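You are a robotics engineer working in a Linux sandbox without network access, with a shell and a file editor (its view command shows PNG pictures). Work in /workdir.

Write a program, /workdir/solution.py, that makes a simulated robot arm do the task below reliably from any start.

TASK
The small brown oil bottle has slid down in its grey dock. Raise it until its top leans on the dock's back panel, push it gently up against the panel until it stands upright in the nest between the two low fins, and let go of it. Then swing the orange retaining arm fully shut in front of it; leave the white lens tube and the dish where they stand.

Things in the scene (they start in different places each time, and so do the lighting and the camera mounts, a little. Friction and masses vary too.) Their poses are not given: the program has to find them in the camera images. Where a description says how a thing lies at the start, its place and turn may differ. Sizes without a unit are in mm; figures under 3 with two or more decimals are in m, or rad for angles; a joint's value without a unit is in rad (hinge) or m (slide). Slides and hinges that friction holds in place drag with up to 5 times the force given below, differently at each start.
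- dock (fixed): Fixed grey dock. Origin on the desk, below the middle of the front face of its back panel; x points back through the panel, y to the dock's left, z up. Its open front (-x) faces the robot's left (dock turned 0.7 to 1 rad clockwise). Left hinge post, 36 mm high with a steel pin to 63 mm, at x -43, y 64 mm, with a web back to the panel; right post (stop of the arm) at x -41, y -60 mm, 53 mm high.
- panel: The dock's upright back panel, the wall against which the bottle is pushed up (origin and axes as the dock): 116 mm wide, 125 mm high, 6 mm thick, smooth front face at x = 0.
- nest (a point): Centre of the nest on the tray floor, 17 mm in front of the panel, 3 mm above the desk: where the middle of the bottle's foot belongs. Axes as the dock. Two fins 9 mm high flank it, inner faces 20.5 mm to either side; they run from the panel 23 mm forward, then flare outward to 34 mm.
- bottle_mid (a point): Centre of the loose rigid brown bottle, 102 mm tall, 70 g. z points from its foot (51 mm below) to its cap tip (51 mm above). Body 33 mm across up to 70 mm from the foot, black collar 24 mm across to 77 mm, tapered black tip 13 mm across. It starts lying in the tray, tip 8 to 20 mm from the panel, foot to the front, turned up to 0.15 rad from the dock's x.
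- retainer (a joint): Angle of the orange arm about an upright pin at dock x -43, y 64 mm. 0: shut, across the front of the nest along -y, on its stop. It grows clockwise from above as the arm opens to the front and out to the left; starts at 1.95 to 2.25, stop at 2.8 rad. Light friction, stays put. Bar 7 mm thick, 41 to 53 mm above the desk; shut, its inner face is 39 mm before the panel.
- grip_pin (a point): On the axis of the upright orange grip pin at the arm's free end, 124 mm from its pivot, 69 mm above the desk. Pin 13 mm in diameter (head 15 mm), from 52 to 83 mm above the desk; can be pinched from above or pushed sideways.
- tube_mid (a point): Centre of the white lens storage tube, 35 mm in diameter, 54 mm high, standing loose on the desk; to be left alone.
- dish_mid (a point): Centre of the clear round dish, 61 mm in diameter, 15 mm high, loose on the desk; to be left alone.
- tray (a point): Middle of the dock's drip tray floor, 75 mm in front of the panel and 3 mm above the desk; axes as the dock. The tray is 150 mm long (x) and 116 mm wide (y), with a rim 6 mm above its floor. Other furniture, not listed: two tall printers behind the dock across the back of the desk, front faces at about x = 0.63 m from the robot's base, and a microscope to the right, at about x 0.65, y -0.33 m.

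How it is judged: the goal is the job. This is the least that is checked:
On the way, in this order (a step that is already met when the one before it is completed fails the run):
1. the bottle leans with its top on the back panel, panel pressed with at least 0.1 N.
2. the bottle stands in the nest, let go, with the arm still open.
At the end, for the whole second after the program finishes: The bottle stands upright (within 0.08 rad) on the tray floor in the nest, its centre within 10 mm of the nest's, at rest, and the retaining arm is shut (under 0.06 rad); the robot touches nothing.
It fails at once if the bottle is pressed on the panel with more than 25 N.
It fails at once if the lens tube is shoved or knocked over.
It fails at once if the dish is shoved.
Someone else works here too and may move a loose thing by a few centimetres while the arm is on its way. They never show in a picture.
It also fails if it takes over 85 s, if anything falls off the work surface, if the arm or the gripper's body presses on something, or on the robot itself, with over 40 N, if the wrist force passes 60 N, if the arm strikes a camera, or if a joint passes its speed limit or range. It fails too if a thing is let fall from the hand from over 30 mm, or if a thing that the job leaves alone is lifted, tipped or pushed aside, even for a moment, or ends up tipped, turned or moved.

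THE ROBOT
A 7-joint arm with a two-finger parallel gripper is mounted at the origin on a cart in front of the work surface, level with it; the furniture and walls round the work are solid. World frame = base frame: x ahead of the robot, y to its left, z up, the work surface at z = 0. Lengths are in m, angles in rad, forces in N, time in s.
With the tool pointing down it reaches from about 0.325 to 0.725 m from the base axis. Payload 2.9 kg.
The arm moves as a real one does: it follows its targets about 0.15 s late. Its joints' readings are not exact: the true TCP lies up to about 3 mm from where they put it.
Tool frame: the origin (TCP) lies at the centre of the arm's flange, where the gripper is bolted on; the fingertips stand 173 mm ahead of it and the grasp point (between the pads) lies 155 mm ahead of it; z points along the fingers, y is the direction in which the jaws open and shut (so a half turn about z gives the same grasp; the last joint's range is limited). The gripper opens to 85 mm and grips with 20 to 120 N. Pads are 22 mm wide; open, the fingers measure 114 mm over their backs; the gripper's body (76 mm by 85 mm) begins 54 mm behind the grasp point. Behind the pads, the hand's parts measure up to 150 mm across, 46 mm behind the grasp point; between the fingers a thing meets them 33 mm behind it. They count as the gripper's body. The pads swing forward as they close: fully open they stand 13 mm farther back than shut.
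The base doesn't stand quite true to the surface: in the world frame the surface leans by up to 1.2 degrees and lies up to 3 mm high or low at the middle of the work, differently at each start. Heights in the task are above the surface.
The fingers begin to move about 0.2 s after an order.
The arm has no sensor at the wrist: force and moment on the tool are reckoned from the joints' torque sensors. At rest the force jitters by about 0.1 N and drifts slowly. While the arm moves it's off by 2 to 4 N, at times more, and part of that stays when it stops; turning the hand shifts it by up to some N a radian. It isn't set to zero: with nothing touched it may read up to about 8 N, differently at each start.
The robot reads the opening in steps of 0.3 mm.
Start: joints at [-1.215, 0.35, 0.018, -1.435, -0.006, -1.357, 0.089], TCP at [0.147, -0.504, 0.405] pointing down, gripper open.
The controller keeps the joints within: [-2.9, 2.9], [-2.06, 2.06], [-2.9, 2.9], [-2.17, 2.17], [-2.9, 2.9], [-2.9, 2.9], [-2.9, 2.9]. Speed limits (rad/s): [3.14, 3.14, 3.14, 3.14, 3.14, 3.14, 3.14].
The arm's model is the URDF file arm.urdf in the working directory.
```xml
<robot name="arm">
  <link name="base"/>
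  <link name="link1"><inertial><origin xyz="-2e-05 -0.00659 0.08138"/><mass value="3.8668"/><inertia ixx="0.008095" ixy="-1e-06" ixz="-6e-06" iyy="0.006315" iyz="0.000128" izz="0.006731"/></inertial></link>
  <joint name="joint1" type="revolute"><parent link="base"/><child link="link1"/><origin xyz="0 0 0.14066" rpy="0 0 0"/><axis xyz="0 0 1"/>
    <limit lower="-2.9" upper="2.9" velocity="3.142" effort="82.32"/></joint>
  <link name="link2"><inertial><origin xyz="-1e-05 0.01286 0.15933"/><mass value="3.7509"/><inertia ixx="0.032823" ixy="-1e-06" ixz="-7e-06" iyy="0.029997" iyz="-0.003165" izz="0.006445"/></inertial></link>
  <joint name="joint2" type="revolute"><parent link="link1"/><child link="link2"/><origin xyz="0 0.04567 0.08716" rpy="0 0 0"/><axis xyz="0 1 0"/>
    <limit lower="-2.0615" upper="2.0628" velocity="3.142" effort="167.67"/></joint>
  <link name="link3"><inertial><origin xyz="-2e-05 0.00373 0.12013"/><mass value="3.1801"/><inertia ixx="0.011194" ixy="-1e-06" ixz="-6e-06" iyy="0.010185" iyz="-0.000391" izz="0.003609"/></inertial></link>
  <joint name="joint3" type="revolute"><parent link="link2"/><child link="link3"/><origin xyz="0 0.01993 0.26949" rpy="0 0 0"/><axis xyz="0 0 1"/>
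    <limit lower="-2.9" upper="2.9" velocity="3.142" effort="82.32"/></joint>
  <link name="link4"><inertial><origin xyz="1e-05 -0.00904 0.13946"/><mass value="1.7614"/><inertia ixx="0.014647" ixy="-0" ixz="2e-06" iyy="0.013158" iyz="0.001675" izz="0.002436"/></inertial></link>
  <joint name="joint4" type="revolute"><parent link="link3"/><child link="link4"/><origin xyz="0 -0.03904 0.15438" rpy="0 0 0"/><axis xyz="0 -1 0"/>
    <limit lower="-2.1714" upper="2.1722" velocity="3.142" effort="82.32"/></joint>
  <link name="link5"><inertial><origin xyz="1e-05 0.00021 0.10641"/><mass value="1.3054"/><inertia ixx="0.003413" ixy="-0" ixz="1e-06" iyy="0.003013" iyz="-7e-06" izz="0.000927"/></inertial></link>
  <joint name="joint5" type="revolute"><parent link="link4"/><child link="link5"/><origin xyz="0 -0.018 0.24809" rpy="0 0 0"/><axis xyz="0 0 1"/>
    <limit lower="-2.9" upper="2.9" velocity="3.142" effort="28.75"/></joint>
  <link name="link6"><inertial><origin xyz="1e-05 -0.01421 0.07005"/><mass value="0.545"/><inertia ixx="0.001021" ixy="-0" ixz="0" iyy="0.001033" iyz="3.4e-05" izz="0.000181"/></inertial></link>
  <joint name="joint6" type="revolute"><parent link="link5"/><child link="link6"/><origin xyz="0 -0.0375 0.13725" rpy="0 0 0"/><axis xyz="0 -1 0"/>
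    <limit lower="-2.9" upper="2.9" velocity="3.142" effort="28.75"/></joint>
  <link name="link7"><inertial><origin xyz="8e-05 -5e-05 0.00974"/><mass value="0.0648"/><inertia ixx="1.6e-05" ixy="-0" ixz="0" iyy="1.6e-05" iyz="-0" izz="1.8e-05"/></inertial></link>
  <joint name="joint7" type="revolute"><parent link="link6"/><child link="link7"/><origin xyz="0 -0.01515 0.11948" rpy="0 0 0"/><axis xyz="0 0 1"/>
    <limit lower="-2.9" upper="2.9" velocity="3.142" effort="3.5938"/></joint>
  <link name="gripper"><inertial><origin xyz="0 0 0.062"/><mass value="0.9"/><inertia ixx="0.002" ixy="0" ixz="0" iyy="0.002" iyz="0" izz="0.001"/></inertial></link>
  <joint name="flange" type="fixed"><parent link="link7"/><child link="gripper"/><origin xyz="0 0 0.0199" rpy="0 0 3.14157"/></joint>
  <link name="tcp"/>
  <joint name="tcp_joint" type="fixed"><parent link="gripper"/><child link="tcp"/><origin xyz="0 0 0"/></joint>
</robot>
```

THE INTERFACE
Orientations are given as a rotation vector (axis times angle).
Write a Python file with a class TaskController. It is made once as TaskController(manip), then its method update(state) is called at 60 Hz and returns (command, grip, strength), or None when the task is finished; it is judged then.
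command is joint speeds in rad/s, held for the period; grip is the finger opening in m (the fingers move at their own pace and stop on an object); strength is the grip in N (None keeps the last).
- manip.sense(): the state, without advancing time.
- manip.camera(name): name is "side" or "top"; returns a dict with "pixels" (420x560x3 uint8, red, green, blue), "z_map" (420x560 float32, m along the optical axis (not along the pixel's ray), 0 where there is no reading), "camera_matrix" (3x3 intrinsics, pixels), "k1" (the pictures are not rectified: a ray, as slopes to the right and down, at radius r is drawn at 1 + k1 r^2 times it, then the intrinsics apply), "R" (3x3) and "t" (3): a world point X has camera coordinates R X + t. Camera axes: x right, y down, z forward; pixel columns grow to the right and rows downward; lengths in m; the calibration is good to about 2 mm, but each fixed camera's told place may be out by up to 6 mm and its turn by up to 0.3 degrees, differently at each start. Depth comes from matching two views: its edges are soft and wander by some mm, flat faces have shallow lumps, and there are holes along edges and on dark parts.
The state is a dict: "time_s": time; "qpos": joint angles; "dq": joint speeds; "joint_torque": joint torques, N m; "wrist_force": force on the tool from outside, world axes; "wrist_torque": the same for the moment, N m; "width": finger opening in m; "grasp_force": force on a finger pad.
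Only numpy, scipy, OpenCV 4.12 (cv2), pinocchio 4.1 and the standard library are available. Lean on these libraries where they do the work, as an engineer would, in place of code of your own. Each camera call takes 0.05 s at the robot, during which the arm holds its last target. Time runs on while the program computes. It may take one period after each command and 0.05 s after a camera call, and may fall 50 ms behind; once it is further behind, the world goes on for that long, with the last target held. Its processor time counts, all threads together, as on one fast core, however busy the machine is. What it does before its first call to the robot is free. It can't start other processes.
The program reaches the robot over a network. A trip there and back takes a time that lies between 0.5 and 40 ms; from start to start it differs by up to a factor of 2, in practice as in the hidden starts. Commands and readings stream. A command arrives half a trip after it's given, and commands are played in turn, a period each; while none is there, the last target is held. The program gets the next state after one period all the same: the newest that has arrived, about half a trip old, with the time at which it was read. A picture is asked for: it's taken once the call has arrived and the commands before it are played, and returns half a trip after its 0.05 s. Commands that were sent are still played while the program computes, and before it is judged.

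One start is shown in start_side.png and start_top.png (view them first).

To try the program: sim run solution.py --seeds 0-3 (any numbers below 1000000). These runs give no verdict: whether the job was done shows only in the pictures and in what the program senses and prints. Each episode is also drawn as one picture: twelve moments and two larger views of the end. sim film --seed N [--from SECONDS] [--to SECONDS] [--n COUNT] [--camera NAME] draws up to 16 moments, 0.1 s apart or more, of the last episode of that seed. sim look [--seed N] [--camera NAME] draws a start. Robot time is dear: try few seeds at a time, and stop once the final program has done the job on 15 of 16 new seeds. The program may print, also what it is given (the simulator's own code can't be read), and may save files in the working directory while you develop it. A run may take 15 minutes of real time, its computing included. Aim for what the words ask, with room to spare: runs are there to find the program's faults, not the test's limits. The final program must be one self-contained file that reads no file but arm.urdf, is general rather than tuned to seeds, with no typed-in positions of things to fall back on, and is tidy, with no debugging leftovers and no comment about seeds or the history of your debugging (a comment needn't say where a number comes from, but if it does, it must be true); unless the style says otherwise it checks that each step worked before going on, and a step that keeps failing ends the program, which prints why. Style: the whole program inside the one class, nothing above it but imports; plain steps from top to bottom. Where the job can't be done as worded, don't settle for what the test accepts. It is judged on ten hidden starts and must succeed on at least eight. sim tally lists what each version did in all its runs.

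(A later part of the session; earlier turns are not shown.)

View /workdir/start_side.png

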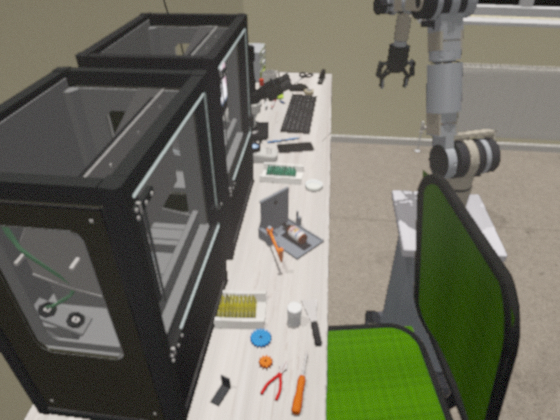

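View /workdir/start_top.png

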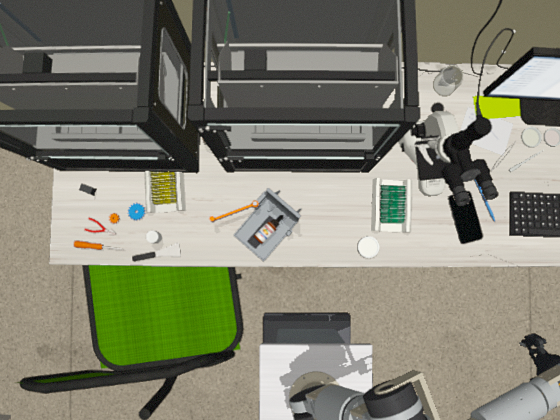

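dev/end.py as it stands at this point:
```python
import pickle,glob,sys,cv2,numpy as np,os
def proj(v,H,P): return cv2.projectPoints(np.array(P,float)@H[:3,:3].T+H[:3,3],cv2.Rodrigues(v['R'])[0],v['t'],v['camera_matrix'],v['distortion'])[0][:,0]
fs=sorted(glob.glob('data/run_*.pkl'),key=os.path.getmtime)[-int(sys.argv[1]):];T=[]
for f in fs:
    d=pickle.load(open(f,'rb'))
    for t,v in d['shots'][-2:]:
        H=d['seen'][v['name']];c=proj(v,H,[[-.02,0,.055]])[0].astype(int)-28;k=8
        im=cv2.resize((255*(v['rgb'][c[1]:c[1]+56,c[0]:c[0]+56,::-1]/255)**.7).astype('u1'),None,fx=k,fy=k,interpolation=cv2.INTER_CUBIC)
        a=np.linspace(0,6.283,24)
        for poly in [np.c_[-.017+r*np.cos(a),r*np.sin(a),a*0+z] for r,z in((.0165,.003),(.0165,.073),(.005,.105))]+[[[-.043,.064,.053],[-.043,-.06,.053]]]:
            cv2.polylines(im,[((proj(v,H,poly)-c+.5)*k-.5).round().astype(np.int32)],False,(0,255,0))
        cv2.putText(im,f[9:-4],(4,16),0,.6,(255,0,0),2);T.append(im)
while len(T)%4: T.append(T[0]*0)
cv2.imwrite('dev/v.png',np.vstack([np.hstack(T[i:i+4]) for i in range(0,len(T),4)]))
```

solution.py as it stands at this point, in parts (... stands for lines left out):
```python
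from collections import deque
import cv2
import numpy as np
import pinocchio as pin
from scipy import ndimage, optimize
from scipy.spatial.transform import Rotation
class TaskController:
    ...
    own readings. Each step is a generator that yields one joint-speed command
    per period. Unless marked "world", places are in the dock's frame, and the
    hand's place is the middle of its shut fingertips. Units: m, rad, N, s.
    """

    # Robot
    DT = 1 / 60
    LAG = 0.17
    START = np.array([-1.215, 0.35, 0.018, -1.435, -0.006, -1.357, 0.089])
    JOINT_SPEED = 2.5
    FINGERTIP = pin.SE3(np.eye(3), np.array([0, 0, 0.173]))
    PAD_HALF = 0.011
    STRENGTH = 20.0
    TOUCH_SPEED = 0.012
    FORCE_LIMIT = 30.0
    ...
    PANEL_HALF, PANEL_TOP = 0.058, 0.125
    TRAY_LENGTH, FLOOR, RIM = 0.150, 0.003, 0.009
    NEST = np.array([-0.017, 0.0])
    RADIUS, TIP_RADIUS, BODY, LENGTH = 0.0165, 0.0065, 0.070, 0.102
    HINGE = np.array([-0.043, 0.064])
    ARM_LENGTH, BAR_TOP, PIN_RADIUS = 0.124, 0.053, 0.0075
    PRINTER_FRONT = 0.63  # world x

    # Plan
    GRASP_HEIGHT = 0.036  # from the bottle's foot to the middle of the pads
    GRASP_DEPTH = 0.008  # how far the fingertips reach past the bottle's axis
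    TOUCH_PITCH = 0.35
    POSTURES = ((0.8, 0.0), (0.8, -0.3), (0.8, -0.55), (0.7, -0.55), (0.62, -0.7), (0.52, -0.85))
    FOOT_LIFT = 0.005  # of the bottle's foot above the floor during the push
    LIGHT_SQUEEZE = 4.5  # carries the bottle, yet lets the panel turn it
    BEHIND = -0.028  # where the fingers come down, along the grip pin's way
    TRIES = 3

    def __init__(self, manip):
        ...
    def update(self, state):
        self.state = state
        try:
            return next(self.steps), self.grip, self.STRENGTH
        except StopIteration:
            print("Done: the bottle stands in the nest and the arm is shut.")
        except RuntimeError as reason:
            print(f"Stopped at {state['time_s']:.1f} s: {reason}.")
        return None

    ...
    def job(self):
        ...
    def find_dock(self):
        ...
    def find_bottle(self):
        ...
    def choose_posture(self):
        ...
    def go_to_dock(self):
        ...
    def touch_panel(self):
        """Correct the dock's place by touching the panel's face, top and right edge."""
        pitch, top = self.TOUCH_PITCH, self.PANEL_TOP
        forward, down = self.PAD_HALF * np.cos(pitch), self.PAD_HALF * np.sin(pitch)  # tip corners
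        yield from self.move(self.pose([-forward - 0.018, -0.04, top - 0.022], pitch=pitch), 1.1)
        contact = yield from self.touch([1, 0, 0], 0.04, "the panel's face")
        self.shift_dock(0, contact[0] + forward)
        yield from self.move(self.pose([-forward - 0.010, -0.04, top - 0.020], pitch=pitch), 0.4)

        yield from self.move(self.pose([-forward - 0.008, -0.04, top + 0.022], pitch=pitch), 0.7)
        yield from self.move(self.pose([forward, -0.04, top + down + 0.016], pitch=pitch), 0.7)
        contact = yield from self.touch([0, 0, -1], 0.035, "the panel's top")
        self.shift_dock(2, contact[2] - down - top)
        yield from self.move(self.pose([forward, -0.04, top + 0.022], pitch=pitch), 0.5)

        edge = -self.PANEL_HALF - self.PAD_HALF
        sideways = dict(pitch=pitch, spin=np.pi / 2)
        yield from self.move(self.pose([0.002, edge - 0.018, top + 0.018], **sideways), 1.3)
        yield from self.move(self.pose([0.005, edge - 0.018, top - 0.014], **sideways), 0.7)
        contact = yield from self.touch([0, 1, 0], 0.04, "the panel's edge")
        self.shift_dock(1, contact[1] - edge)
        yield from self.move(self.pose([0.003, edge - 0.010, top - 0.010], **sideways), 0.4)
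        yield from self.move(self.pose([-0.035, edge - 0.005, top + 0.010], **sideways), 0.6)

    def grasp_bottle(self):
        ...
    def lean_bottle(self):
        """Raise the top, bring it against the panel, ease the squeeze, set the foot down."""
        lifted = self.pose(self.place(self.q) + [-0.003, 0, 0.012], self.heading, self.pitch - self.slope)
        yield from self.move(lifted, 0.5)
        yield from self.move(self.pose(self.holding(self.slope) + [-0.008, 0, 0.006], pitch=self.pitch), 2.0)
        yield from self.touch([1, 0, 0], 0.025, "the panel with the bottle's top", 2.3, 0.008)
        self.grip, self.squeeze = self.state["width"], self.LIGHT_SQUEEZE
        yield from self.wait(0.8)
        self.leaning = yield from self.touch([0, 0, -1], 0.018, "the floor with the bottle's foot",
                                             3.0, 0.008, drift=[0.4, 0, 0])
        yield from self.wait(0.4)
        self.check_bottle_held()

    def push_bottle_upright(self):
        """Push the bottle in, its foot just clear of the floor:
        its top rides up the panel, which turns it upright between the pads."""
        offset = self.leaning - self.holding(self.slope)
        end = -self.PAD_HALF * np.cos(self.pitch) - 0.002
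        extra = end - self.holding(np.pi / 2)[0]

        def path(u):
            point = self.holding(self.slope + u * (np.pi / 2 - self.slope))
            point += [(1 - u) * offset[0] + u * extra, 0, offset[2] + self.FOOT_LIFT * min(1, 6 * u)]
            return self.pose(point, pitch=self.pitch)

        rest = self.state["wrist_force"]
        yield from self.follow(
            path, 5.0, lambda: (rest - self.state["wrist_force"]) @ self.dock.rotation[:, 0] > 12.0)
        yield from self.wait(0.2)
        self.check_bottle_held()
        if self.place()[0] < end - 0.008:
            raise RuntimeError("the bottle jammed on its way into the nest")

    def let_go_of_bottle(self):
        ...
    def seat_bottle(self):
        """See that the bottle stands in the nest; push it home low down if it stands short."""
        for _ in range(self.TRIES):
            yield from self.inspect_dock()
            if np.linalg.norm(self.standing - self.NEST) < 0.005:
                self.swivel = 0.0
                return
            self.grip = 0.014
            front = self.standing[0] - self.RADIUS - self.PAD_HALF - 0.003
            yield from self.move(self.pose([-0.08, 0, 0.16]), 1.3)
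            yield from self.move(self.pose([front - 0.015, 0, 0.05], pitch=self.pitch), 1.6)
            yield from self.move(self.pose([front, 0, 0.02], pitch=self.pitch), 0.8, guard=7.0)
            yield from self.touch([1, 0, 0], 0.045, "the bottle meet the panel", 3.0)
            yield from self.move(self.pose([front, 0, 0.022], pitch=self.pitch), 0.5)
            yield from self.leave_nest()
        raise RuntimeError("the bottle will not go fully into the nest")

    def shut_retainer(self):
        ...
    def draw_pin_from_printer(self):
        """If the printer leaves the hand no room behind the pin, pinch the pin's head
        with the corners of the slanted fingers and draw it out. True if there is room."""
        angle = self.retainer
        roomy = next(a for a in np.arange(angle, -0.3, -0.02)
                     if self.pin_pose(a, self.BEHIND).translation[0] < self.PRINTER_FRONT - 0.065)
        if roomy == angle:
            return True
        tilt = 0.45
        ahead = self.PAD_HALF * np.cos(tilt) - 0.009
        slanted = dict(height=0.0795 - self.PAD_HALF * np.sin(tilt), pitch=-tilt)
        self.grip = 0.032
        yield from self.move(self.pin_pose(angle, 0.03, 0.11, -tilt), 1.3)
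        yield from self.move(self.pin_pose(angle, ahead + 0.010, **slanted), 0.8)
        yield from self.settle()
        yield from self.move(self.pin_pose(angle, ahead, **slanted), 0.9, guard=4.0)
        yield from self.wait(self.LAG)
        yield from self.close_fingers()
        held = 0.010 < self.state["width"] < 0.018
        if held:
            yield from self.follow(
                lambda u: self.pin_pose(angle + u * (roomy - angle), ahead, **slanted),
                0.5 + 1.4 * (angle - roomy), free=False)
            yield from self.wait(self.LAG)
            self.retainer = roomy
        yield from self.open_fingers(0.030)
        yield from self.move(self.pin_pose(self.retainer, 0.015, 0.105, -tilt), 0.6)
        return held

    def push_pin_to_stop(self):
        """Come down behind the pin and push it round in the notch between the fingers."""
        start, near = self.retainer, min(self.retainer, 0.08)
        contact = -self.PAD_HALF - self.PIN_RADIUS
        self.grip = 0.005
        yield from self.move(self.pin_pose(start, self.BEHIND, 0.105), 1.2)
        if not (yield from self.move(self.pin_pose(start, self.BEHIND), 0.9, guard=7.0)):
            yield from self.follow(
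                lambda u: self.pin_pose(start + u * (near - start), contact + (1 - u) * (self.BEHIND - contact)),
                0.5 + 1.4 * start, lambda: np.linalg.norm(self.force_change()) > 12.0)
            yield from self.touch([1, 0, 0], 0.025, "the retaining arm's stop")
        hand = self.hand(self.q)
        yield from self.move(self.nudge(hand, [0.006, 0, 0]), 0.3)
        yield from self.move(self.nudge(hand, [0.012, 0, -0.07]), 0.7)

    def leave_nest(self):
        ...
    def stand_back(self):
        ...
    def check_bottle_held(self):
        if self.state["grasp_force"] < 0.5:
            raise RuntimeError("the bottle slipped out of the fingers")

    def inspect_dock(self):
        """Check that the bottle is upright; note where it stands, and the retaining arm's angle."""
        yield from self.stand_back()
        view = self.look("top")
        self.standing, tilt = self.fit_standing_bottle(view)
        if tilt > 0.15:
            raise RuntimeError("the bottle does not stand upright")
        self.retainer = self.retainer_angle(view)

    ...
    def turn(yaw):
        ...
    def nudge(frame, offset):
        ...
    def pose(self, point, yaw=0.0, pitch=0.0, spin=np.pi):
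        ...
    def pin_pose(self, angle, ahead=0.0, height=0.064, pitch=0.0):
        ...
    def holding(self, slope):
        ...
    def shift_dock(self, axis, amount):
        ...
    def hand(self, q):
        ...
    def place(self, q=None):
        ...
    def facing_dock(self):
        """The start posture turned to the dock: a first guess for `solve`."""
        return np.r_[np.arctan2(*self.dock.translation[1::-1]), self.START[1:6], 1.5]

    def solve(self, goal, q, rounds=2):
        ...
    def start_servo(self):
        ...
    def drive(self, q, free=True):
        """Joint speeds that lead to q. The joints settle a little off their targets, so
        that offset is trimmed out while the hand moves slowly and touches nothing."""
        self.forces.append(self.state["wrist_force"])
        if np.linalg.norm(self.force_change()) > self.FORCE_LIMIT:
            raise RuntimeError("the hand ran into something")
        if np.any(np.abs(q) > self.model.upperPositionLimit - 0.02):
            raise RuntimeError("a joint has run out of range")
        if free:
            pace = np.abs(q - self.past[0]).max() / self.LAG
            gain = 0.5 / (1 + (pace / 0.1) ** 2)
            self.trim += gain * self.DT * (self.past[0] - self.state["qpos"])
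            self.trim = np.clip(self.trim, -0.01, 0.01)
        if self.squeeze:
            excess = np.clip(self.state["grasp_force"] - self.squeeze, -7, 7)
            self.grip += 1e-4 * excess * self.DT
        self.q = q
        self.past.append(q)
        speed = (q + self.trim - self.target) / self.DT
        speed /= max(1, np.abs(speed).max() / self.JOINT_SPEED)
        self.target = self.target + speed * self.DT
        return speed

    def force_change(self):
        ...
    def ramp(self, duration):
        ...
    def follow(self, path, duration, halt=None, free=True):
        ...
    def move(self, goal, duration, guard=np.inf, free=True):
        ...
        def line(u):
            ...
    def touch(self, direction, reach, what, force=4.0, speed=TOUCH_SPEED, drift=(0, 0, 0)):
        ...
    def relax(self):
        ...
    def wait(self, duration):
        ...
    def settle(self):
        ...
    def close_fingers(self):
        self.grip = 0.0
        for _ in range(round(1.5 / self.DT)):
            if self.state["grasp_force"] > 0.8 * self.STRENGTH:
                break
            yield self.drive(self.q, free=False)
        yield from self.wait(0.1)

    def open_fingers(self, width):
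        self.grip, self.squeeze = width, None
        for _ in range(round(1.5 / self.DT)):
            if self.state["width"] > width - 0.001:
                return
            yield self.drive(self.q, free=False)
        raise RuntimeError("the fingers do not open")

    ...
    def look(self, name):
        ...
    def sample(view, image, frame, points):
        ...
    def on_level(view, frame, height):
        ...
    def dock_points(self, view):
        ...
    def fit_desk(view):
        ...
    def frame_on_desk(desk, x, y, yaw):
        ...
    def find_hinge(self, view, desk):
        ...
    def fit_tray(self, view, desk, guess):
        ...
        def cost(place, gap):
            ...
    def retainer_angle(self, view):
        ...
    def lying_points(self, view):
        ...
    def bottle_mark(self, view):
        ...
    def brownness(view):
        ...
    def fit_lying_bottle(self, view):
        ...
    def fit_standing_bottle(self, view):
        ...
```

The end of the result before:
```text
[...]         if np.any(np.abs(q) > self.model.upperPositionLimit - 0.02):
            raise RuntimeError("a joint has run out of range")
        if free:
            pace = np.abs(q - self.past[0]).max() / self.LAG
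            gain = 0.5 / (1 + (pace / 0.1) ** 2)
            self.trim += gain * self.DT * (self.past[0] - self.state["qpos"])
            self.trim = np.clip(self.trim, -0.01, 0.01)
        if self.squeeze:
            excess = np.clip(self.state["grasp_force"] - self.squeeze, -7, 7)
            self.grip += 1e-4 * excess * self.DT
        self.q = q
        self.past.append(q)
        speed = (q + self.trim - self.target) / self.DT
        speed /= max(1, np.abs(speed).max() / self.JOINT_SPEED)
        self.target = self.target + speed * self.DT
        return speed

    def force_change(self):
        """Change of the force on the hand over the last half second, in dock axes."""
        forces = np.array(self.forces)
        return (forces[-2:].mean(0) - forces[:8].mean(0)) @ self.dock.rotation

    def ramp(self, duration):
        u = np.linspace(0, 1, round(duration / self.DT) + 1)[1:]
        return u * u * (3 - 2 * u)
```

```bash
cd /workdir; python3 - <<'E'
s=open('solution.py').read()
def rep(a,b,n=1):
    global s
    assert s.count(a)>=1,a
    s=s.replace(a,b)
rep('''            print("Done: the bottle stands in the nest and the arm is shut.")
''','''            miss = 1000 * np.linalg.norm(self.standing - self.NEST)
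            print(f"Done: the bottle stands {miss:.1f} mm from the nest's centre, tilted "
                  f"{self.tilt:.2f} rad; the arm is shut to {self.retainer:.3f} rad.")
''')
rep("self.standing, tilt =","self.standing, self.tilt =")
rep("if tilt > 0.15","if self.tilt > 0.15")
rep("    POSTURES = ((0.8","    # (pitch of the hand during the push, angle of joint 3), best first\n    POSTURES = ((0.8")
rep("    TOUCH_PITCH = 0.35\n","    TOUCH_PITCH = 0.35  # of the hand while it feels for the panel\n")
rep("    LAG = 0.17\n","    LAG = 0.17  # from a command to the reading that shows it\n")
rep("edge - 0.018","edge - 0.021")
rep('0.04, "the panel\'s edge"','0.045, "the panel\'s edge"')
rep('''        lifted = self.pose(self.place(self.q) + [-0.003, 0, 0.012], self.heading, self.pitch - self.slope)
        yield from self.move(lifted, 0.5)
        yield from self.move(self.pose(self.holding(self.slope) + [-0.008, 0, 0.006], pitch=self.pitch), 2.0)
''','''        lifted = self.place(self.q) + [-0.003, 0, 0.012]
        yield from self.move(self.pose(lifted, self.heading, self.pitch - self.slope), 0.5)
        raised = self.holding(self.slope) + [-0.008, 0, 0.006]
        yield from self.move(self.pose(raised, pitch=self.pitch), 2.0)
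''')
rep("        self.check_bottle_held()","        yield from self.check_bottle_held()")
rep('''        if self.state["grasp_force"] < 0.5:
            raise RuntimeError("the bottle slipped out of the fingers")
''','''        for _ in range(round(1.5 / self.DT)):
            if self.state["grasp_force"] > self.LIGHT_SQUEEZE / 2:
                return
            yield self.drive(self.q, free=False)
        raise RuntimeError("the bottle slipped out of the fingers")
''')
rep('''        rest = self.state["wrist_force"]
        yield from self.follow(
            path, 5.0, lambda: (rest - self.state["wrist_force"]) @ self.dock.rotation[:, 0] > 12.0)
''','''        before, inward = self.state["wrist_force"], self.dock.rotation[:, 0]
        yield from self.follow(path, 5.0, lambda: (before - self.state["wrist_force"]) @ inward > 10.0)
''')
rep("if np.linalg.norm(self.standing - self.NEST) < 0.005:","if self.standing[0] > self.NEST[0] - 0.005:")
rep('''        self.grip = 0.005
''','''
        def path(u):
            return self.pin_pose(start + u * (near - start), self.BEHIND + u * (contact - self.BEHIND))

        self.grip = 0.005
''')
rep('''            yield from self.follow(
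                lambda u: self.pin_pose(start + u * (near - start), contact + (1 - u) * (self.BEHIND - contact)),
                0.5 + 1.4 * start, lambda: np.linalg.norm(self.force_change()) > 12.0)
''','''            yield from self.follow(path, 0.5 + 1.4 * start,
                                   lambda: np.linalg.norm(self.force_change()) > 12.0)
''')
rep('"""The start posture turned to the dock: a first guess for `solve`."""','"""The start posture with base and hand turned to the dock: a first guess for `solve`."""')
rep('''that offset is trimmed out while the hand moves slowly and touches nothing."""''','''that offset is trimmed out while the hand moves slowly and touches nothing.
        Also guards force and joint range, and holds the chosen squeeze."""''')
rep('"the bottle meet the panel"','"the panel behind the bottle"')
open('solution.py','w').write(s)
E
awk 'length>108' solution.py; sed -n '425,$p' solution.py; sim run solution.py --seeds 100-107
```

```text
        return (forces[-2:].mean(0) - forces[:8].mean(0)) @ self.dock.rotation

    def ramp(self, duration):
        u = np.linspace(0, 1, round(duration / self.DT) + 1)[1:]
        return u * u * (3 - 2 * u)

    def follow(self, path, duration, halt=None, free=True):
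        """Run along path(0..1). Stops early and returns True if `halt()` says so."""
        for u in self.ramp(duration):
            if halt and halt():
                yield from self.relax()
                return True
            yield self.drive(self.solve(path(u), self.q), free)
        return False

    def move(self, goal, duration, guard=np.inf, free=True):
        """Go straight to goal. Stops early and returns True if opposed by `guard` newtons."""
        start = self.hand(self.q)
        twist = pin.log3(start.rotation.T @ goal.rotation)
        way = goal.translation - start.translation
        direction = way @ self.dock.rotation / max(np.linalg.norm(way), 1e-6)

        def line(u):
            return pin.SE3(start.rotation @ pin.exp3(u * twist), start.translation + u * way)

        return (yield from self.follow(
            line, duration, lambda: -self.force_change() @ direction > guard, free))

    def touch(self, direction, reach, what, force=4.0, speed=TOUCH_SPEED, drift=(0, 0, 0)):
        """Creep along a dock axis until something pushes back; returns the hand's place."""
        yield from self.settle()
        goal = self.hand(self.q)
        step = self.dock.rotation @ np.add(direction, drift) * speed * self.DT
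        for _ in range(round(reach / speed / self.DT)):
            if -self.force_change() @ direction > force:
                contact = self.place()
                yield from self.relax()
                return contact
            goal.translation = goal.translation + step
            yield self.drive(self.solve(goal, self.q), free=False)
        raise RuntimeError(f"did not feel {what}")

    def relax(self):
        """Take back the way the target had run ahead of the arm."""
        for q in list(self.past)[::-2]:
            yield self.drive(q, free=False)

    def wait(self, duration):
        for _ in range(round(duration / self.DT)):
            yield self.drive(self.q, free=False)

    def settle(self):
        for tick in range(round(0.7 / self.DT)):
            if tick > len(self.past) and np.linalg.norm(self.place() - self.place(self.q)) < 0.0007:
                return
            yield self.drive(self.q)

    def close_fingers(self):
        self.grip = 0.0
        for _ in range(round(1.5 / self.DT)):
            if self.state["grasp_force"] > 0.8 * self.STRENGTH:
                break
            yield self.drive(self.q, free=False)
        yield from self.wait(0.1)

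    def open_fingers(self, width):
        self.grip, self.squeeze = width, None
        for _ in range(round(1.5 / self.DT)):
            if self.state["width"] > width - 0.001:
                return
            yield self.drive(self.q, free=False)
        raise RuntimeError("the fingers do not open")

    # ------------------------------------------------------------------- vision

    def look(self, name):
        """Average a few pictures; add each pixel's ray and point, both in the world."""
        shots = [self.manip.camera(name) for _ in range(3)]
        view = dict(shots[0], name=name, distortion=np.array([shots[0]["k1"], 0, 0, 0]))
        view["rgb"] = np.mean([shot["pixels"] for shot in shots], 0, dtype=np.float32)
        depths = np.array([shot["z_map"] for shot in shots])
        count = (depths > 0).sum(0)
        depth = np.where(count > 0, depths.sum(0) / np.maximum(count, 1), np.nan)
        pixels = np.dstack(np.indices(depth.shape)[::-1]).reshape(-1, 1, 2).astype(float)
        slopes = cv2.undistortPoints(pixels, view["camera_matrix"], view["distortion"])
        view["rays"] = np.dstack([slopes.reshape(*depth.shape, 2), np.ones(depth.shape)]) @ view["R"]
        view["eye"] = -view["t"] @ view["R"]
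        view["points"] = view["eye"] + view["rays"] * depth[..., None]
        return view

    @staticmethod
    def sample(view, image, frame, points):
        """Values of a one-channel image at points given in `frame`."""
        world = points.reshape(-1, 3) @ frame.rotation.T + frame.translation
        pixels = cv2.projectPoints(world, cv2.Rodrigues(view["R"])[0], view["t"],
                                   view["camera_matrix"], view["distortion"])[0][:, 0]
        return ndimage.map_coordinates(image, pixels.T[::-1], order=1).reshape(points.shape[:-1])

    @staticmethod
    def on_level(view, frame, height):
        """Where each pixel's ray meets the level `height` of `frame`, in that frame."""
        eye, rays = frame.actInv(view["eye"]), view["rays"] @ frame.rotation
        return eye[:2] + rays[..., :2] * ((height - eye[2]) / rays[..., 2:])

    def dock_points(self, view):
        frame = self.seen_dock[view["name"]]
        return (view["points"] - frame.translation) @ frame.rotation

    @staticmethod
    def fit_desk(view):
        """Coefficients of the desk's plane z = a x + b y + c within the arm's reach."""
        points = view["points"][::2, ::2].reshape(-1, 3)
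        x, y, z = points.T
        points = points[(np.abs(z) < 0.025) & (x > 0.39) & (x < 0.62) & (np.abs(y) < 0.5)]
        if len(points) < 500:
            raise RuntimeError("cannot see the desk")
        basis = np.c_[points[:, :2], np.ones(len(points))]
        return optimize.least_squares(lambda plane: basis @ plane - points[:, 2], np.zeros(3),
                                      lambda plane: basis, loss="cauchy", f_scale=0.002).x

    @staticmethod
    def frame_on_desk(desk, x, y, yaw):
        up = np.array([-desk[0], -desk[1], 1]) / np.linalg.norm([desk[0], desk[1], 1])
        left = np.cross(up, [np.cos(yaw), np.sin(yaw), 0])
        left /= np.linalg.norm(left)
        return pin.SE3(np.c_[np.cross(left, up), left, up], np.array([x, y, desk @ [x, y, 1]]))

    def find_hinge(self, view, desk):
        """World x, y of the right-hand end of the largest raised orange thing."""
        red, green, blue = view["rgb"].transpose(2, 0, 1)
        orange = (red > 110) & (blue < 0.5 * red) & (green > 0.35 * red) & (green < 0.85 * red)
        labels, count = ndimage.label(orange, np.ones((3, 3)))
        height = view["points"][..., 2] - view["points"][..., :2] @ desk[:2] - desk[2]
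        sizes = np.bincount(labels[orange & (height > 0.025) & (height < 0.095)], minlength=count + 1)
        if sizes.max() < 30:
            raise RuntimeError("cannot see the orange arm")
        blob = labels == sizes.argmax()
        level = np.nanmedian(view["points"][blob][:, 2] - height[blob]) + self.BAR_TOP
        points = self.on_level(view, pin.SE3.Identity(), level)[blob]
        middle = points.mean(0)
        along = np.linalg.svd(points - middle, full_matrices=False)[2][0]
        along *= np.sign(along[1])
        return middle + along * (((points - middle) @ along).min() + 0.008)

    def fit_tray(self, view, desk, guess):
        """World x, y, yaw that lay the tray's outline on the edge from grey to desk."""
        half, front = self.PANEL_HALF, -self.TRAY_LENGTH
        eye = self.frame_on_desk(desk, *guess).actInv(view["eye"])
        outline, outward = [], []
        for start, end, normal in (((front + 0.004, half), (-0.07, half), (0, 1)),
                                   ((front + 0.004, -half), (-0.06, -half), (0, -1)),
                                   ((front, 0.004 - half), (front, half - 0.004), (-1, 0))):
            height = 0 if (eye[:2] - start) @ normal > 0 else self.RIM
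            outline.extend(np.linspace((*start, height), (*end, height), 30))
            outward.extend([(*normal, 0)] * 30)
        outline, outward, grey = np.array(outline), np.array(outward), view["rgb"].mean(2)

        def cost(place, gap):
            probes = np.array([outline - gap * outward, outline + gap * outward])
            inside, outside = self.sample(view, grey, self.frame_on_desk(desk, *place), probes)
            return np.mean(inside - outside)

        for gap in (0.012, 0.006, 0.003):
            simplex = guess + np.vstack([np.zeros(3), np.diag([gap, gap, 8 * gap])])
            fit = optimize.minimize(cost, guess, (gap,), "Nelder-Mead",
                                    options=dict(initial_simplex=simplex, xatol=2e-4, fatol=0.05))
            guess = fit.x
        if fit.fun > -12:
            raise RuntimeError(f"the {view['name']} camera cannot make out the tray")
        return guess

    def retainer_angle(self, view):
        """The angle at which the bar lies on the most orange pixels."""
        angles = np.arange(-0.2, 2.85, 0.005)
        reach = np.linspace(0.04, 0.112, 20)
        bars = np.dstack([self.HINGE[0] - np.outer(np.sin(angles), reach),
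                          self.HINGE[1] - np.outer(np.cos(angles), reach),
                          np.full((len(angles), len(reach)), self.BAR_TOP - 0.003)])
        orange = view["rgb"][..., 0] - view["rgb"][..., 2]
        score = np.median(self.sample(view, orange, self.seen_dock[view["name"]], bars), 1)
        score -= np.median(score)
        if score.max() < 30:
            raise RuntimeError("cannot see the orange arm")
        weight = np.maximum(score - score.max() / 2, 0)
        return np.average(angles, weights=weight * (np.abs(angles - angles[score.argmax()]) < 0.1))

    def lying_points(self, view):
        """Depth points on the upper half of a bottle that lies in the tray."""
        points = self.dock_points(view).reshape(-1, 3)
        x, y, z = points.T
        points = points[(x < -0.015) & (x > -self.TRAY_LENGTH - 0.01) & (np.abs(y) < 0.052)
                        & (z > self.FLOOR + self.RADIUS) & (z < 0.045)]
        if len(points) < 60:
            raise RuntimeError("cannot see the bottle lying in the tray")
        return points

    def bottle_mark(self, view):
        """A point that moves with the lying bottle, to tell whether it has been moved."""
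        return np.median(self.lying_points(view)[:, :2], 0)

    @staticmethod
    def brownness(view):
        red, green, _ = view["rgb"].transpose(2, 0, 1)
        return (red - green) / (green + 60)

    def fit_lying_bottle(self, view):
        """Foot and heading, from the brown glass showing at both ends of the label."""
        points = self.lying_points(view)[:, :2]
        middle = points.mean(0)
        axis = np.linalg.svd(points - middle, full_matrices=False)[2][0]
        axis *= np.sign(axis[0])
        along, across = np.meshgrid(np.arange(-0.06, 0.05, 0.0005), np.arange(-0.024, 0.0245, 0.001))
        grid = middle + along[..., None] * axis + across[..., None] * [-axis[1], axis[0]]
        brown = self.sample(view, self.brownness(view), self.seen_dock[view["name"]],
                            np.dstack([grid, np.full(along.shape, self.FLOOR + self.RADIUS)]))
        brown = np.maximum(brown - np.median(brown) - 0.05, 0)
        profile = brown.sum(0)
        body = along[0, profile > 0.3 * profile.max()]
        if len(body) == 0 or not 0.05 < np.ptp(body) < 0.085:
            raise RuntimeError("the thing in the tray does not look like the brown bottle")
        foot, shoulder = (np.average(grid.reshape(-1, 2), 0, (brown * end).ravel())
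                          for end in (along < body[0] + 0.006, along > body[-1] - 0.006))
        heading = np.arctan2(*(shoulder - foot)[::-1])
        return foot - 0.003 * np.array([np.cos(heading), np.sin(heading)]), heading

    def fit_standing_bottle(self, view):
        """Centre and tilt, from the brown shoulder ring and the black tip seen from above."""
        frame = self.seen_dock[view["name"]]
        steps = np.arange(-0.02, 0.0205, 0.0005)
        shifts = np.dstack(np.meshgrid(steps, steps, 0)).reshape(-1, 3)
        turns = np.linspace(0, 2 * np.pi, 16, endpoint=False)
        circle = np.c_[np.cos(turns), np.sin(turns), np.zeros(len(turns))]

        centres = np.r_[self.NEST, self.BODY] + shifts
        rings = self.sample(view, self.brownness(view), frame, centres[:, None] + 0.0145 * circle)
        score = np.sort(rings, 1)[:, :12].mean(1)
        if score.max() < 0.08:
            raise RuntimeError("cannot see the bottle standing in the nest")
        centre = centres[score.argmax()]

        tips = np.r_[centre[:2], self.LENGTH] + shifts[np.linalg.norm(shifts, axis=1) < 0.009]
        grey = self.sample(view, view["rgb"].mean(2), frame, tips[:, None] + 0.003 * circle)
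        axis = tips[grey.mean(1).argmin()] - centre
        return centre[:2], np.arctan2(np.hypot(*axis[:2]), axis[2])
seed 100: ran (59.27 s, 0.18 s of it while the program computed)
  peaks (forces smoothed over 0.04 s; joint_speed as a share of its limit): {'wrist_N': 11.34, 'joint_speed': 0.57}
  printed:
    Done: the bottle stands 2.5 mm from the nest's centre, tilted 0.03 rad; the arm is shut to -0.007 rad.
seed 101: ran (54.01 s, 0.12 s of it while the program computed)
  peaks (forces smoothed over 0.04 s; joint_speed as a share of its limit): {'wrist_N': 15.69, 'joint_speed': 0.56}
  printed:
    Done: the bottle stands 1.0 mm from the nest's centre, tilted 0.04 rad; the arm is shut to -0.018 rad.
seed 102: ran (59.23 s, 0.14 s of it while the program computed)
  peaks (forces smoothed over 0.04 s; joint_speed as a share of its limit): {'wrist_N': 11.6, 'joint_speed': 0.57}
  printed:
    Done: the bottle stands 1.8 mm from the nest's centre, tilted 0.02 rad; the arm is shut to -0.003 rad.
seed 103: ran (54.04 s, 0.23 s of it while the program computed)
  peaks (forces smoothed over 0.04 s; joint_speed as a share of its limit): {'wrist_N': 13.65, 'joint_speed': 0.58}
  printed:
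    Done: the bottle stands 3.2 mm from the nest's centre, tilted 0.03 rad; the arm is shut to -0.008 rad.
seed 104: ran (58.58 s, 0.14 s of it while the program computed)
  peaks (forces smoothed over 0.04 s; joint_speed as a share of its limit): {'wrist_N': 12.15, 'joint_speed': 0.57}
  printed:
    Done: the bottle stands 1.0 mm from the nest's centre, tilted 0.02 rad; the arm is shut to -0.014 rad.
seed 105: ran (58.93 s, 0.13 s of it while the program computed)
  peaks (forces smoothed over 0.04 s; joint_speed as a share of its limit): {'wrist_N': 12.81, 'joint_speed': 0.57}
  printed:
    Done: the bottle stands 1.1 mm from the nest's centre, tilted 0.02 rad; the arm is shut to -0.003 rad.
seed 106: ran (58.91 s, 0.09 s of it while the program computed)
  peaks (forces smoothed over 0.04 s; joint_speed as a share of its limit): {'wrist_N': 12.64, 'joint_speed': 0.58}
  printed:
    Done: the bottle stands 2.7 mm from the nest's centre, tilted 0.08 rad; the arm is shut to 0.025 rad.
seed 107: ran (58.34 s, 0.26 s of it while the program computed)
  peaks (forces smoothed over 0.04 s; joint_speed as a share of its limit): {'wrist_N': 12.26, 'joint_speed': 0.57}
  printed:
    Done: the bottle stands 3.5 mm from the nest's centre, tilted 0.03 rad; the arm is shut to -0.016 rad.
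seed 100 drawn, picture: /workdir/pics/film_38_100.png
seed 101 drawn, picture: /workdir/pics/film_38_101.png
seed 102 drawn, picture: /workdir/pics/film_38_102.png
seed 103 drawn, picture: /workdir/pics/film_38_103.png
seed 104 drawn, picture: /workdir/pics/film_38_104.png
seed 105 drawn, picture: /workdir/pics/film_38_105.png
seed 106 drawn, picture: /workdir/pics/film_38_106.png
seed 107 drawn, picture: /workdir/pics/film_38_107.png
8 run
```

```bash
cd /workdir; sim run dev/w.py --seeds 106; python3 dev/end.py 1
```

View /workdir/dev/v.png

```text
seed 106: ran (58.98 s, 0.16 s of it while the program computed)
  peaks (forces smoothed over 0.04 s; joint_speed as a share of its limit): {'wrist_N': 12.64, 'joint_speed': 0.58}
  printed:
        retainer_angle top 2.1396648819730664
        fit_lying_bottle top (array([-0.1136, -0.0052]), np.float64(-0.08678478542984916))
        bottle_mark side [-0.0859 -0.0043]
    0.0 go_to_dock
    3.4 touch_panel
       shift 0 -0.2
       shift 2 0.0
       shift 1 -2.6
    16.2 grasp_bottle
        bottle_mark side [-0.0827 -0.0034]
    20.7 lean_bottle
       lean err [ 6.7952 -0.3974 -0.4369] 0.031696 posture 0.8 0.0
    28.3 push_bottle_upright
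    33.5 let_go_of_bottle
    37.8 seat_bottle
        fit_standing_bottle top (array([-0.0195, -0.0005]), np.float64(0.09085778057393522))
        retainer_angle top 2.1397108205466626
    40.0 shut_retainer
        fit_standing_bottle top (array([-0.0195, -0.001 ]), np.float64(0.07796663383154316))
        retainer_angle top 0.024971799401433785
    Done: the bottle stands 2.7 mm from the nest's centre, tilted 0.08 rad; the arm is shut to 0.025 rad.
       panel force max 7.7, median in push 4.8, floor 9.9; squeeze min 3.2; y range [-1.8457  0.7994] end [-10.3714   0.1099  37.4678]
       Fz in last 2 s of push 1.3
       stop at [-61.2449 -57.8814  63.5656]
    /workdir/data/run_606_-13.pkl
seed 106 drawn, picture: /workdir/pics/film_39_106.png
1 run
```

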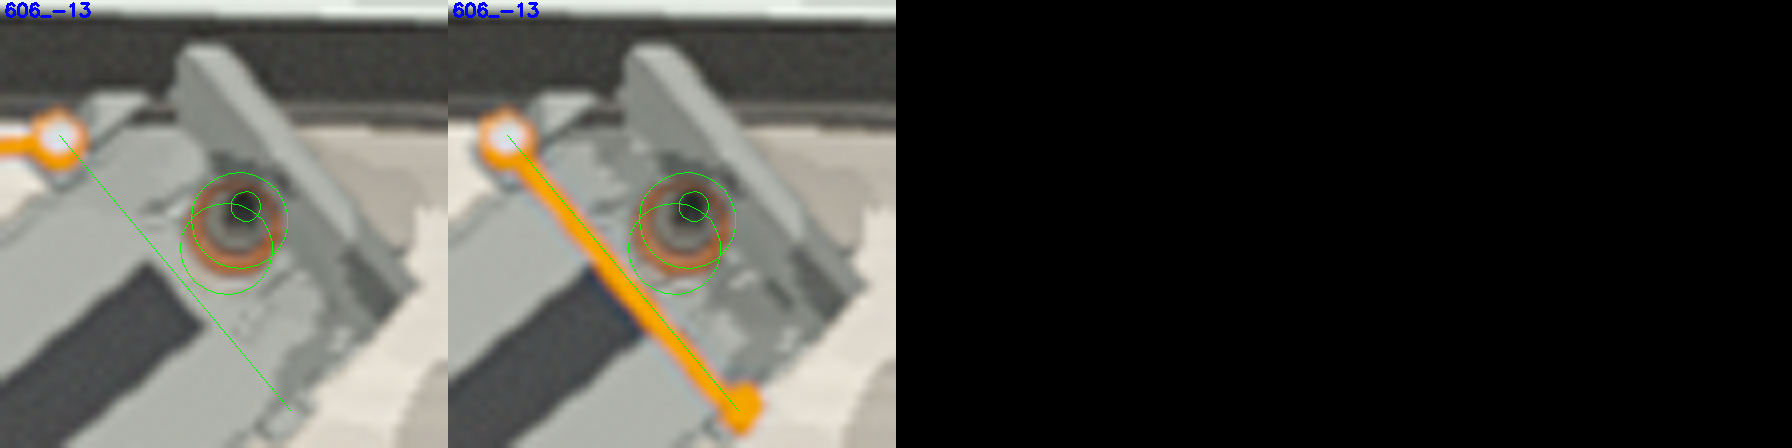

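```bash
cd /workdir; sim run solution.py --seeds 108-115; sim tally; python3 - <<'E'
import cv2,glob,numpy as np,re
T=[]
for s in range(100,116):
    f=sorted([f for f in glob.glob('/workdir/pics/film_*_%d.png'%s)],key=lambda f:int(f.split('_')[1]))[0]
    im=cv2.imread(f)[675:]
    t=np.hstack([cv2.resize(im[160:290,150:440],None,fx=1.3,fy=1.3,interpolation=cv2.INTER_CUBIC)[:168],cv2.resize(im[180:292,850:950],None,fx=1.5,fy=1.5,interpolation=cv2.INTER_CUBIC)[:168]])
    cv2.putText(t,str(s),(4,160),0,.6,(255,0,0),2);T.append(t)
cv2.imwrite('/workdir/dev/v.png',np.vstack([np.hstack(T[i:i+4]) for i in range(0,16,4)]))
E
```

View /workdir/dev/v.png

```text
seed 108: ran (58.43 s, 0.14 s of it while the program computed)
  peaks (forces smoothed over 0.04 s; joint_speed as a share of its limit): {'wrist_N': 13.95, 'joint_speed': 0.57}
  printed:
    Done: the bottle stands 0.5 mm from the nest's centre, tilted 0.00 rad; the arm is shut to -0.007 rad.
seed 109: ran (59.74 s, 0.18 s of it while the program computed)
  peaks (forces smoothed over 0.04 s; joint_speed as a share of its limit): {'wrist_N': 15.31, 'joint_speed': 0.57}
  printed:
    Done: the bottle stands 1.4 mm from the nest's centre, tilted 0.02 rad; the arm is shut to -0.012 rad.
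seed 110: ran (55.33 s, 0.14 s of it while the program computed)
  peaks (forces smoothed over 0.04 s; joint_speed as a share of its limit): {'wrist_N': 11.74, 'joint_speed': 0.57}
  printed:
    Done: the bottle stands 2.5 mm from the nest's centre, tilted 0.03 rad; the arm is shut to 0.015 rad.
seed 111: ran (59.21 s, 0.17 s of it while the program computed)
  peaks (forces smoothed over 0.04 s; joint_speed as a share of its limit): {'wrist_N': 10.95, 'joint_speed': 0.58}
  printed:
    Done: the bottle stands 1.8 mm from the nest's centre, tilted 0.03 rad; the arm is shut to 0.014 rad.
seed 112: ran (54.18 s, 0.2 s of it while the program computed)
  peaks (forces smoothed over 0.04 s; joint_speed as a share of its limit): {'wrist_N': 11.14, 'joint_speed': 0.56}
  printed:
    Done: the bottle stands 1.8 mm from the nest's centre, tilted 0.02 rad; the arm is shut to 0.020 rad.
seed 113: ran (57.36 s, 0.18 s of it while the program computed)
  peaks (forces smoothed over 0.04 s; joint_speed as a share of its limit): {'wrist_N': 14.72, 'joint_speed': 0.59}
  printed:
    Done: the bottle stands 2.5 mm from the nest's centre, tilted 0.02 rad; the arm is shut to -0.014 rad.
seed 114: ran (60.01 s, 0.21 s of it while the program computed)
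  peaks (forces smoothed over 0.04 s; joint_speed as a share of its limit): {'wrist_N': 13.67, 'joint_speed': 0.58}
  printed:
    Done: the bottle stands 0.5 mm from the nest's centre, tilted 0.02 rad; the arm is shut to 0.000 rad.
seed 115: ran (58.78 s, 0.17 s of it while the program computed)
  peaks (forces smoothed over 0.04 s; joint_speed as a share of its limit): {'wrist_N': 12.28, 'joint_speed': 0.58}
  printed:
    Done: the bottle stands 3.0 mm from the nest's centre, tilted 0.02 rad; the arm is shut to -0.000 rad.
seed 108 drawn, picture: /workdir/pics/film_47_108.png
seed 109 drawn, picture: /workdir/pics/film_47_109.png
seed 110 drawn, picture: /workdir/pics/film_47_110.png
seed 111 drawn, picture: /workdir/pics/film_47_111.png
seed 112 drawn, picture: /workdir/pics/film_47_112.png
seed 113 drawn, picture: /workdir/pics/film_47_113.png
seed 114 drawn, picture: /workdir/pics/film_47_114.png
seed 115 drawn, picture: /workdir/pics/film_47_115.png
8 run
version 1, dev/cap.py: 4 runs, on seeds 0-3; peak wrist force 1 N, highest fall 0 mm, largest shift of a thing to be left alone 0 mm
version 2, dev/cap.py: 8 runs, on seeds 4-11; peak wrist force 1 N, highest fall 0 mm, largest shift of a thing to be left alone 0 mm
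version 3, dev/exp1.py: 1 runs, on seeds 0; peak wrist force 14 N, highest fall 0 mm, largest shift of a thing to be left alone 0 mm
version 4, dev/w.py: 1 runs, on seeds 0; peak wrist force 12 N, highest fall 0 mm, largest shift of a thing to be left alone 0 mm
version 5, dev/w.py: 1 runs, on seeds 0; peak wrist force 34 N, highest fall 0 mm, largest shift of a thing to be left alone 0 mm
version 6, dev/w.py: 2 runs, on seeds 1-2; peak wrist force 46 N, highest fall 0 mm, largest shift of a thing to be left alone 0 mm
version 7, dev/w.py: 5 runs, on seeds 0-2; peak wrist force 13 N, highest fall 0 mm, largest shift of a thing to be left alone 0 mm
version 8, dev/w.py: 4 runs, on seeds 4,7,9,11; peak wrist force 12 N, highest fall 0 mm, largest shift of a thing to be left alone 0 mm
version 9, dev/w2.py: 2 runs, on seeds 5,11; peak wrist force 19 N, highest fall 0 mm, largest shift of a thing to be left alone 0 mm
version 10, dev/w2.py: 2 runs, on seeds 3,5; peak wrist force 15 N, highest fall 0 mm, largest shift of a thing to be left alone 0 mm
version 11, solution.py as it stands: 16 runs, on seeds 100-115; peak wrist force 16 N, highest fall 0 mm, largest shift of a thing to be left alone 0 mm
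version 12, dev/w.py: 1 runs, on seeds 106; peak wrist force 13 N, highest fall 0 mm, largest shift of a thing to be left alone 0 mm
```

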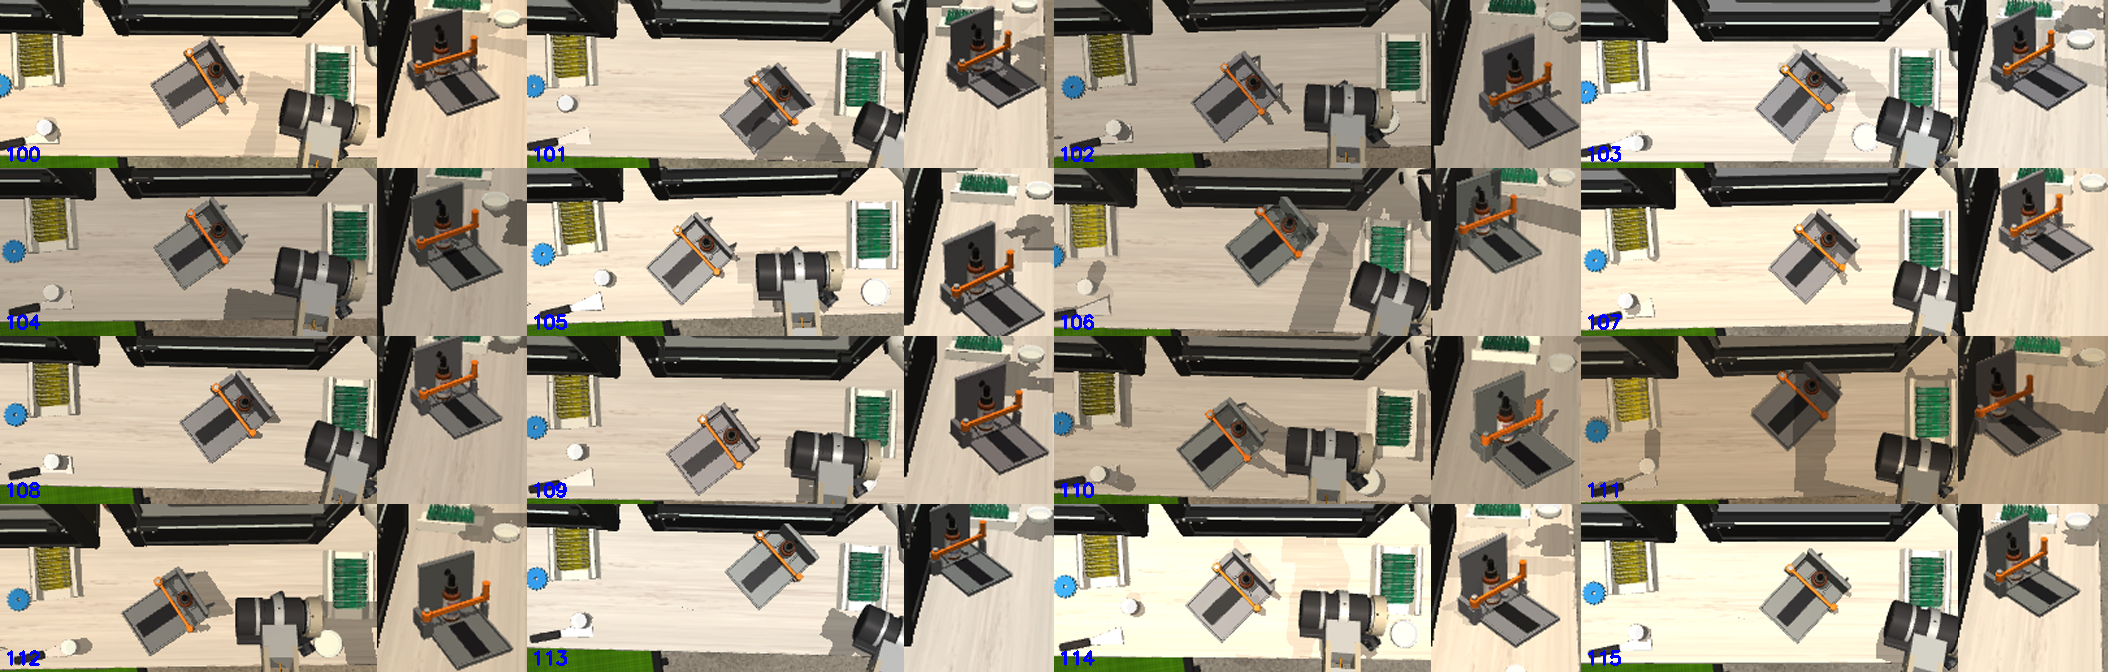

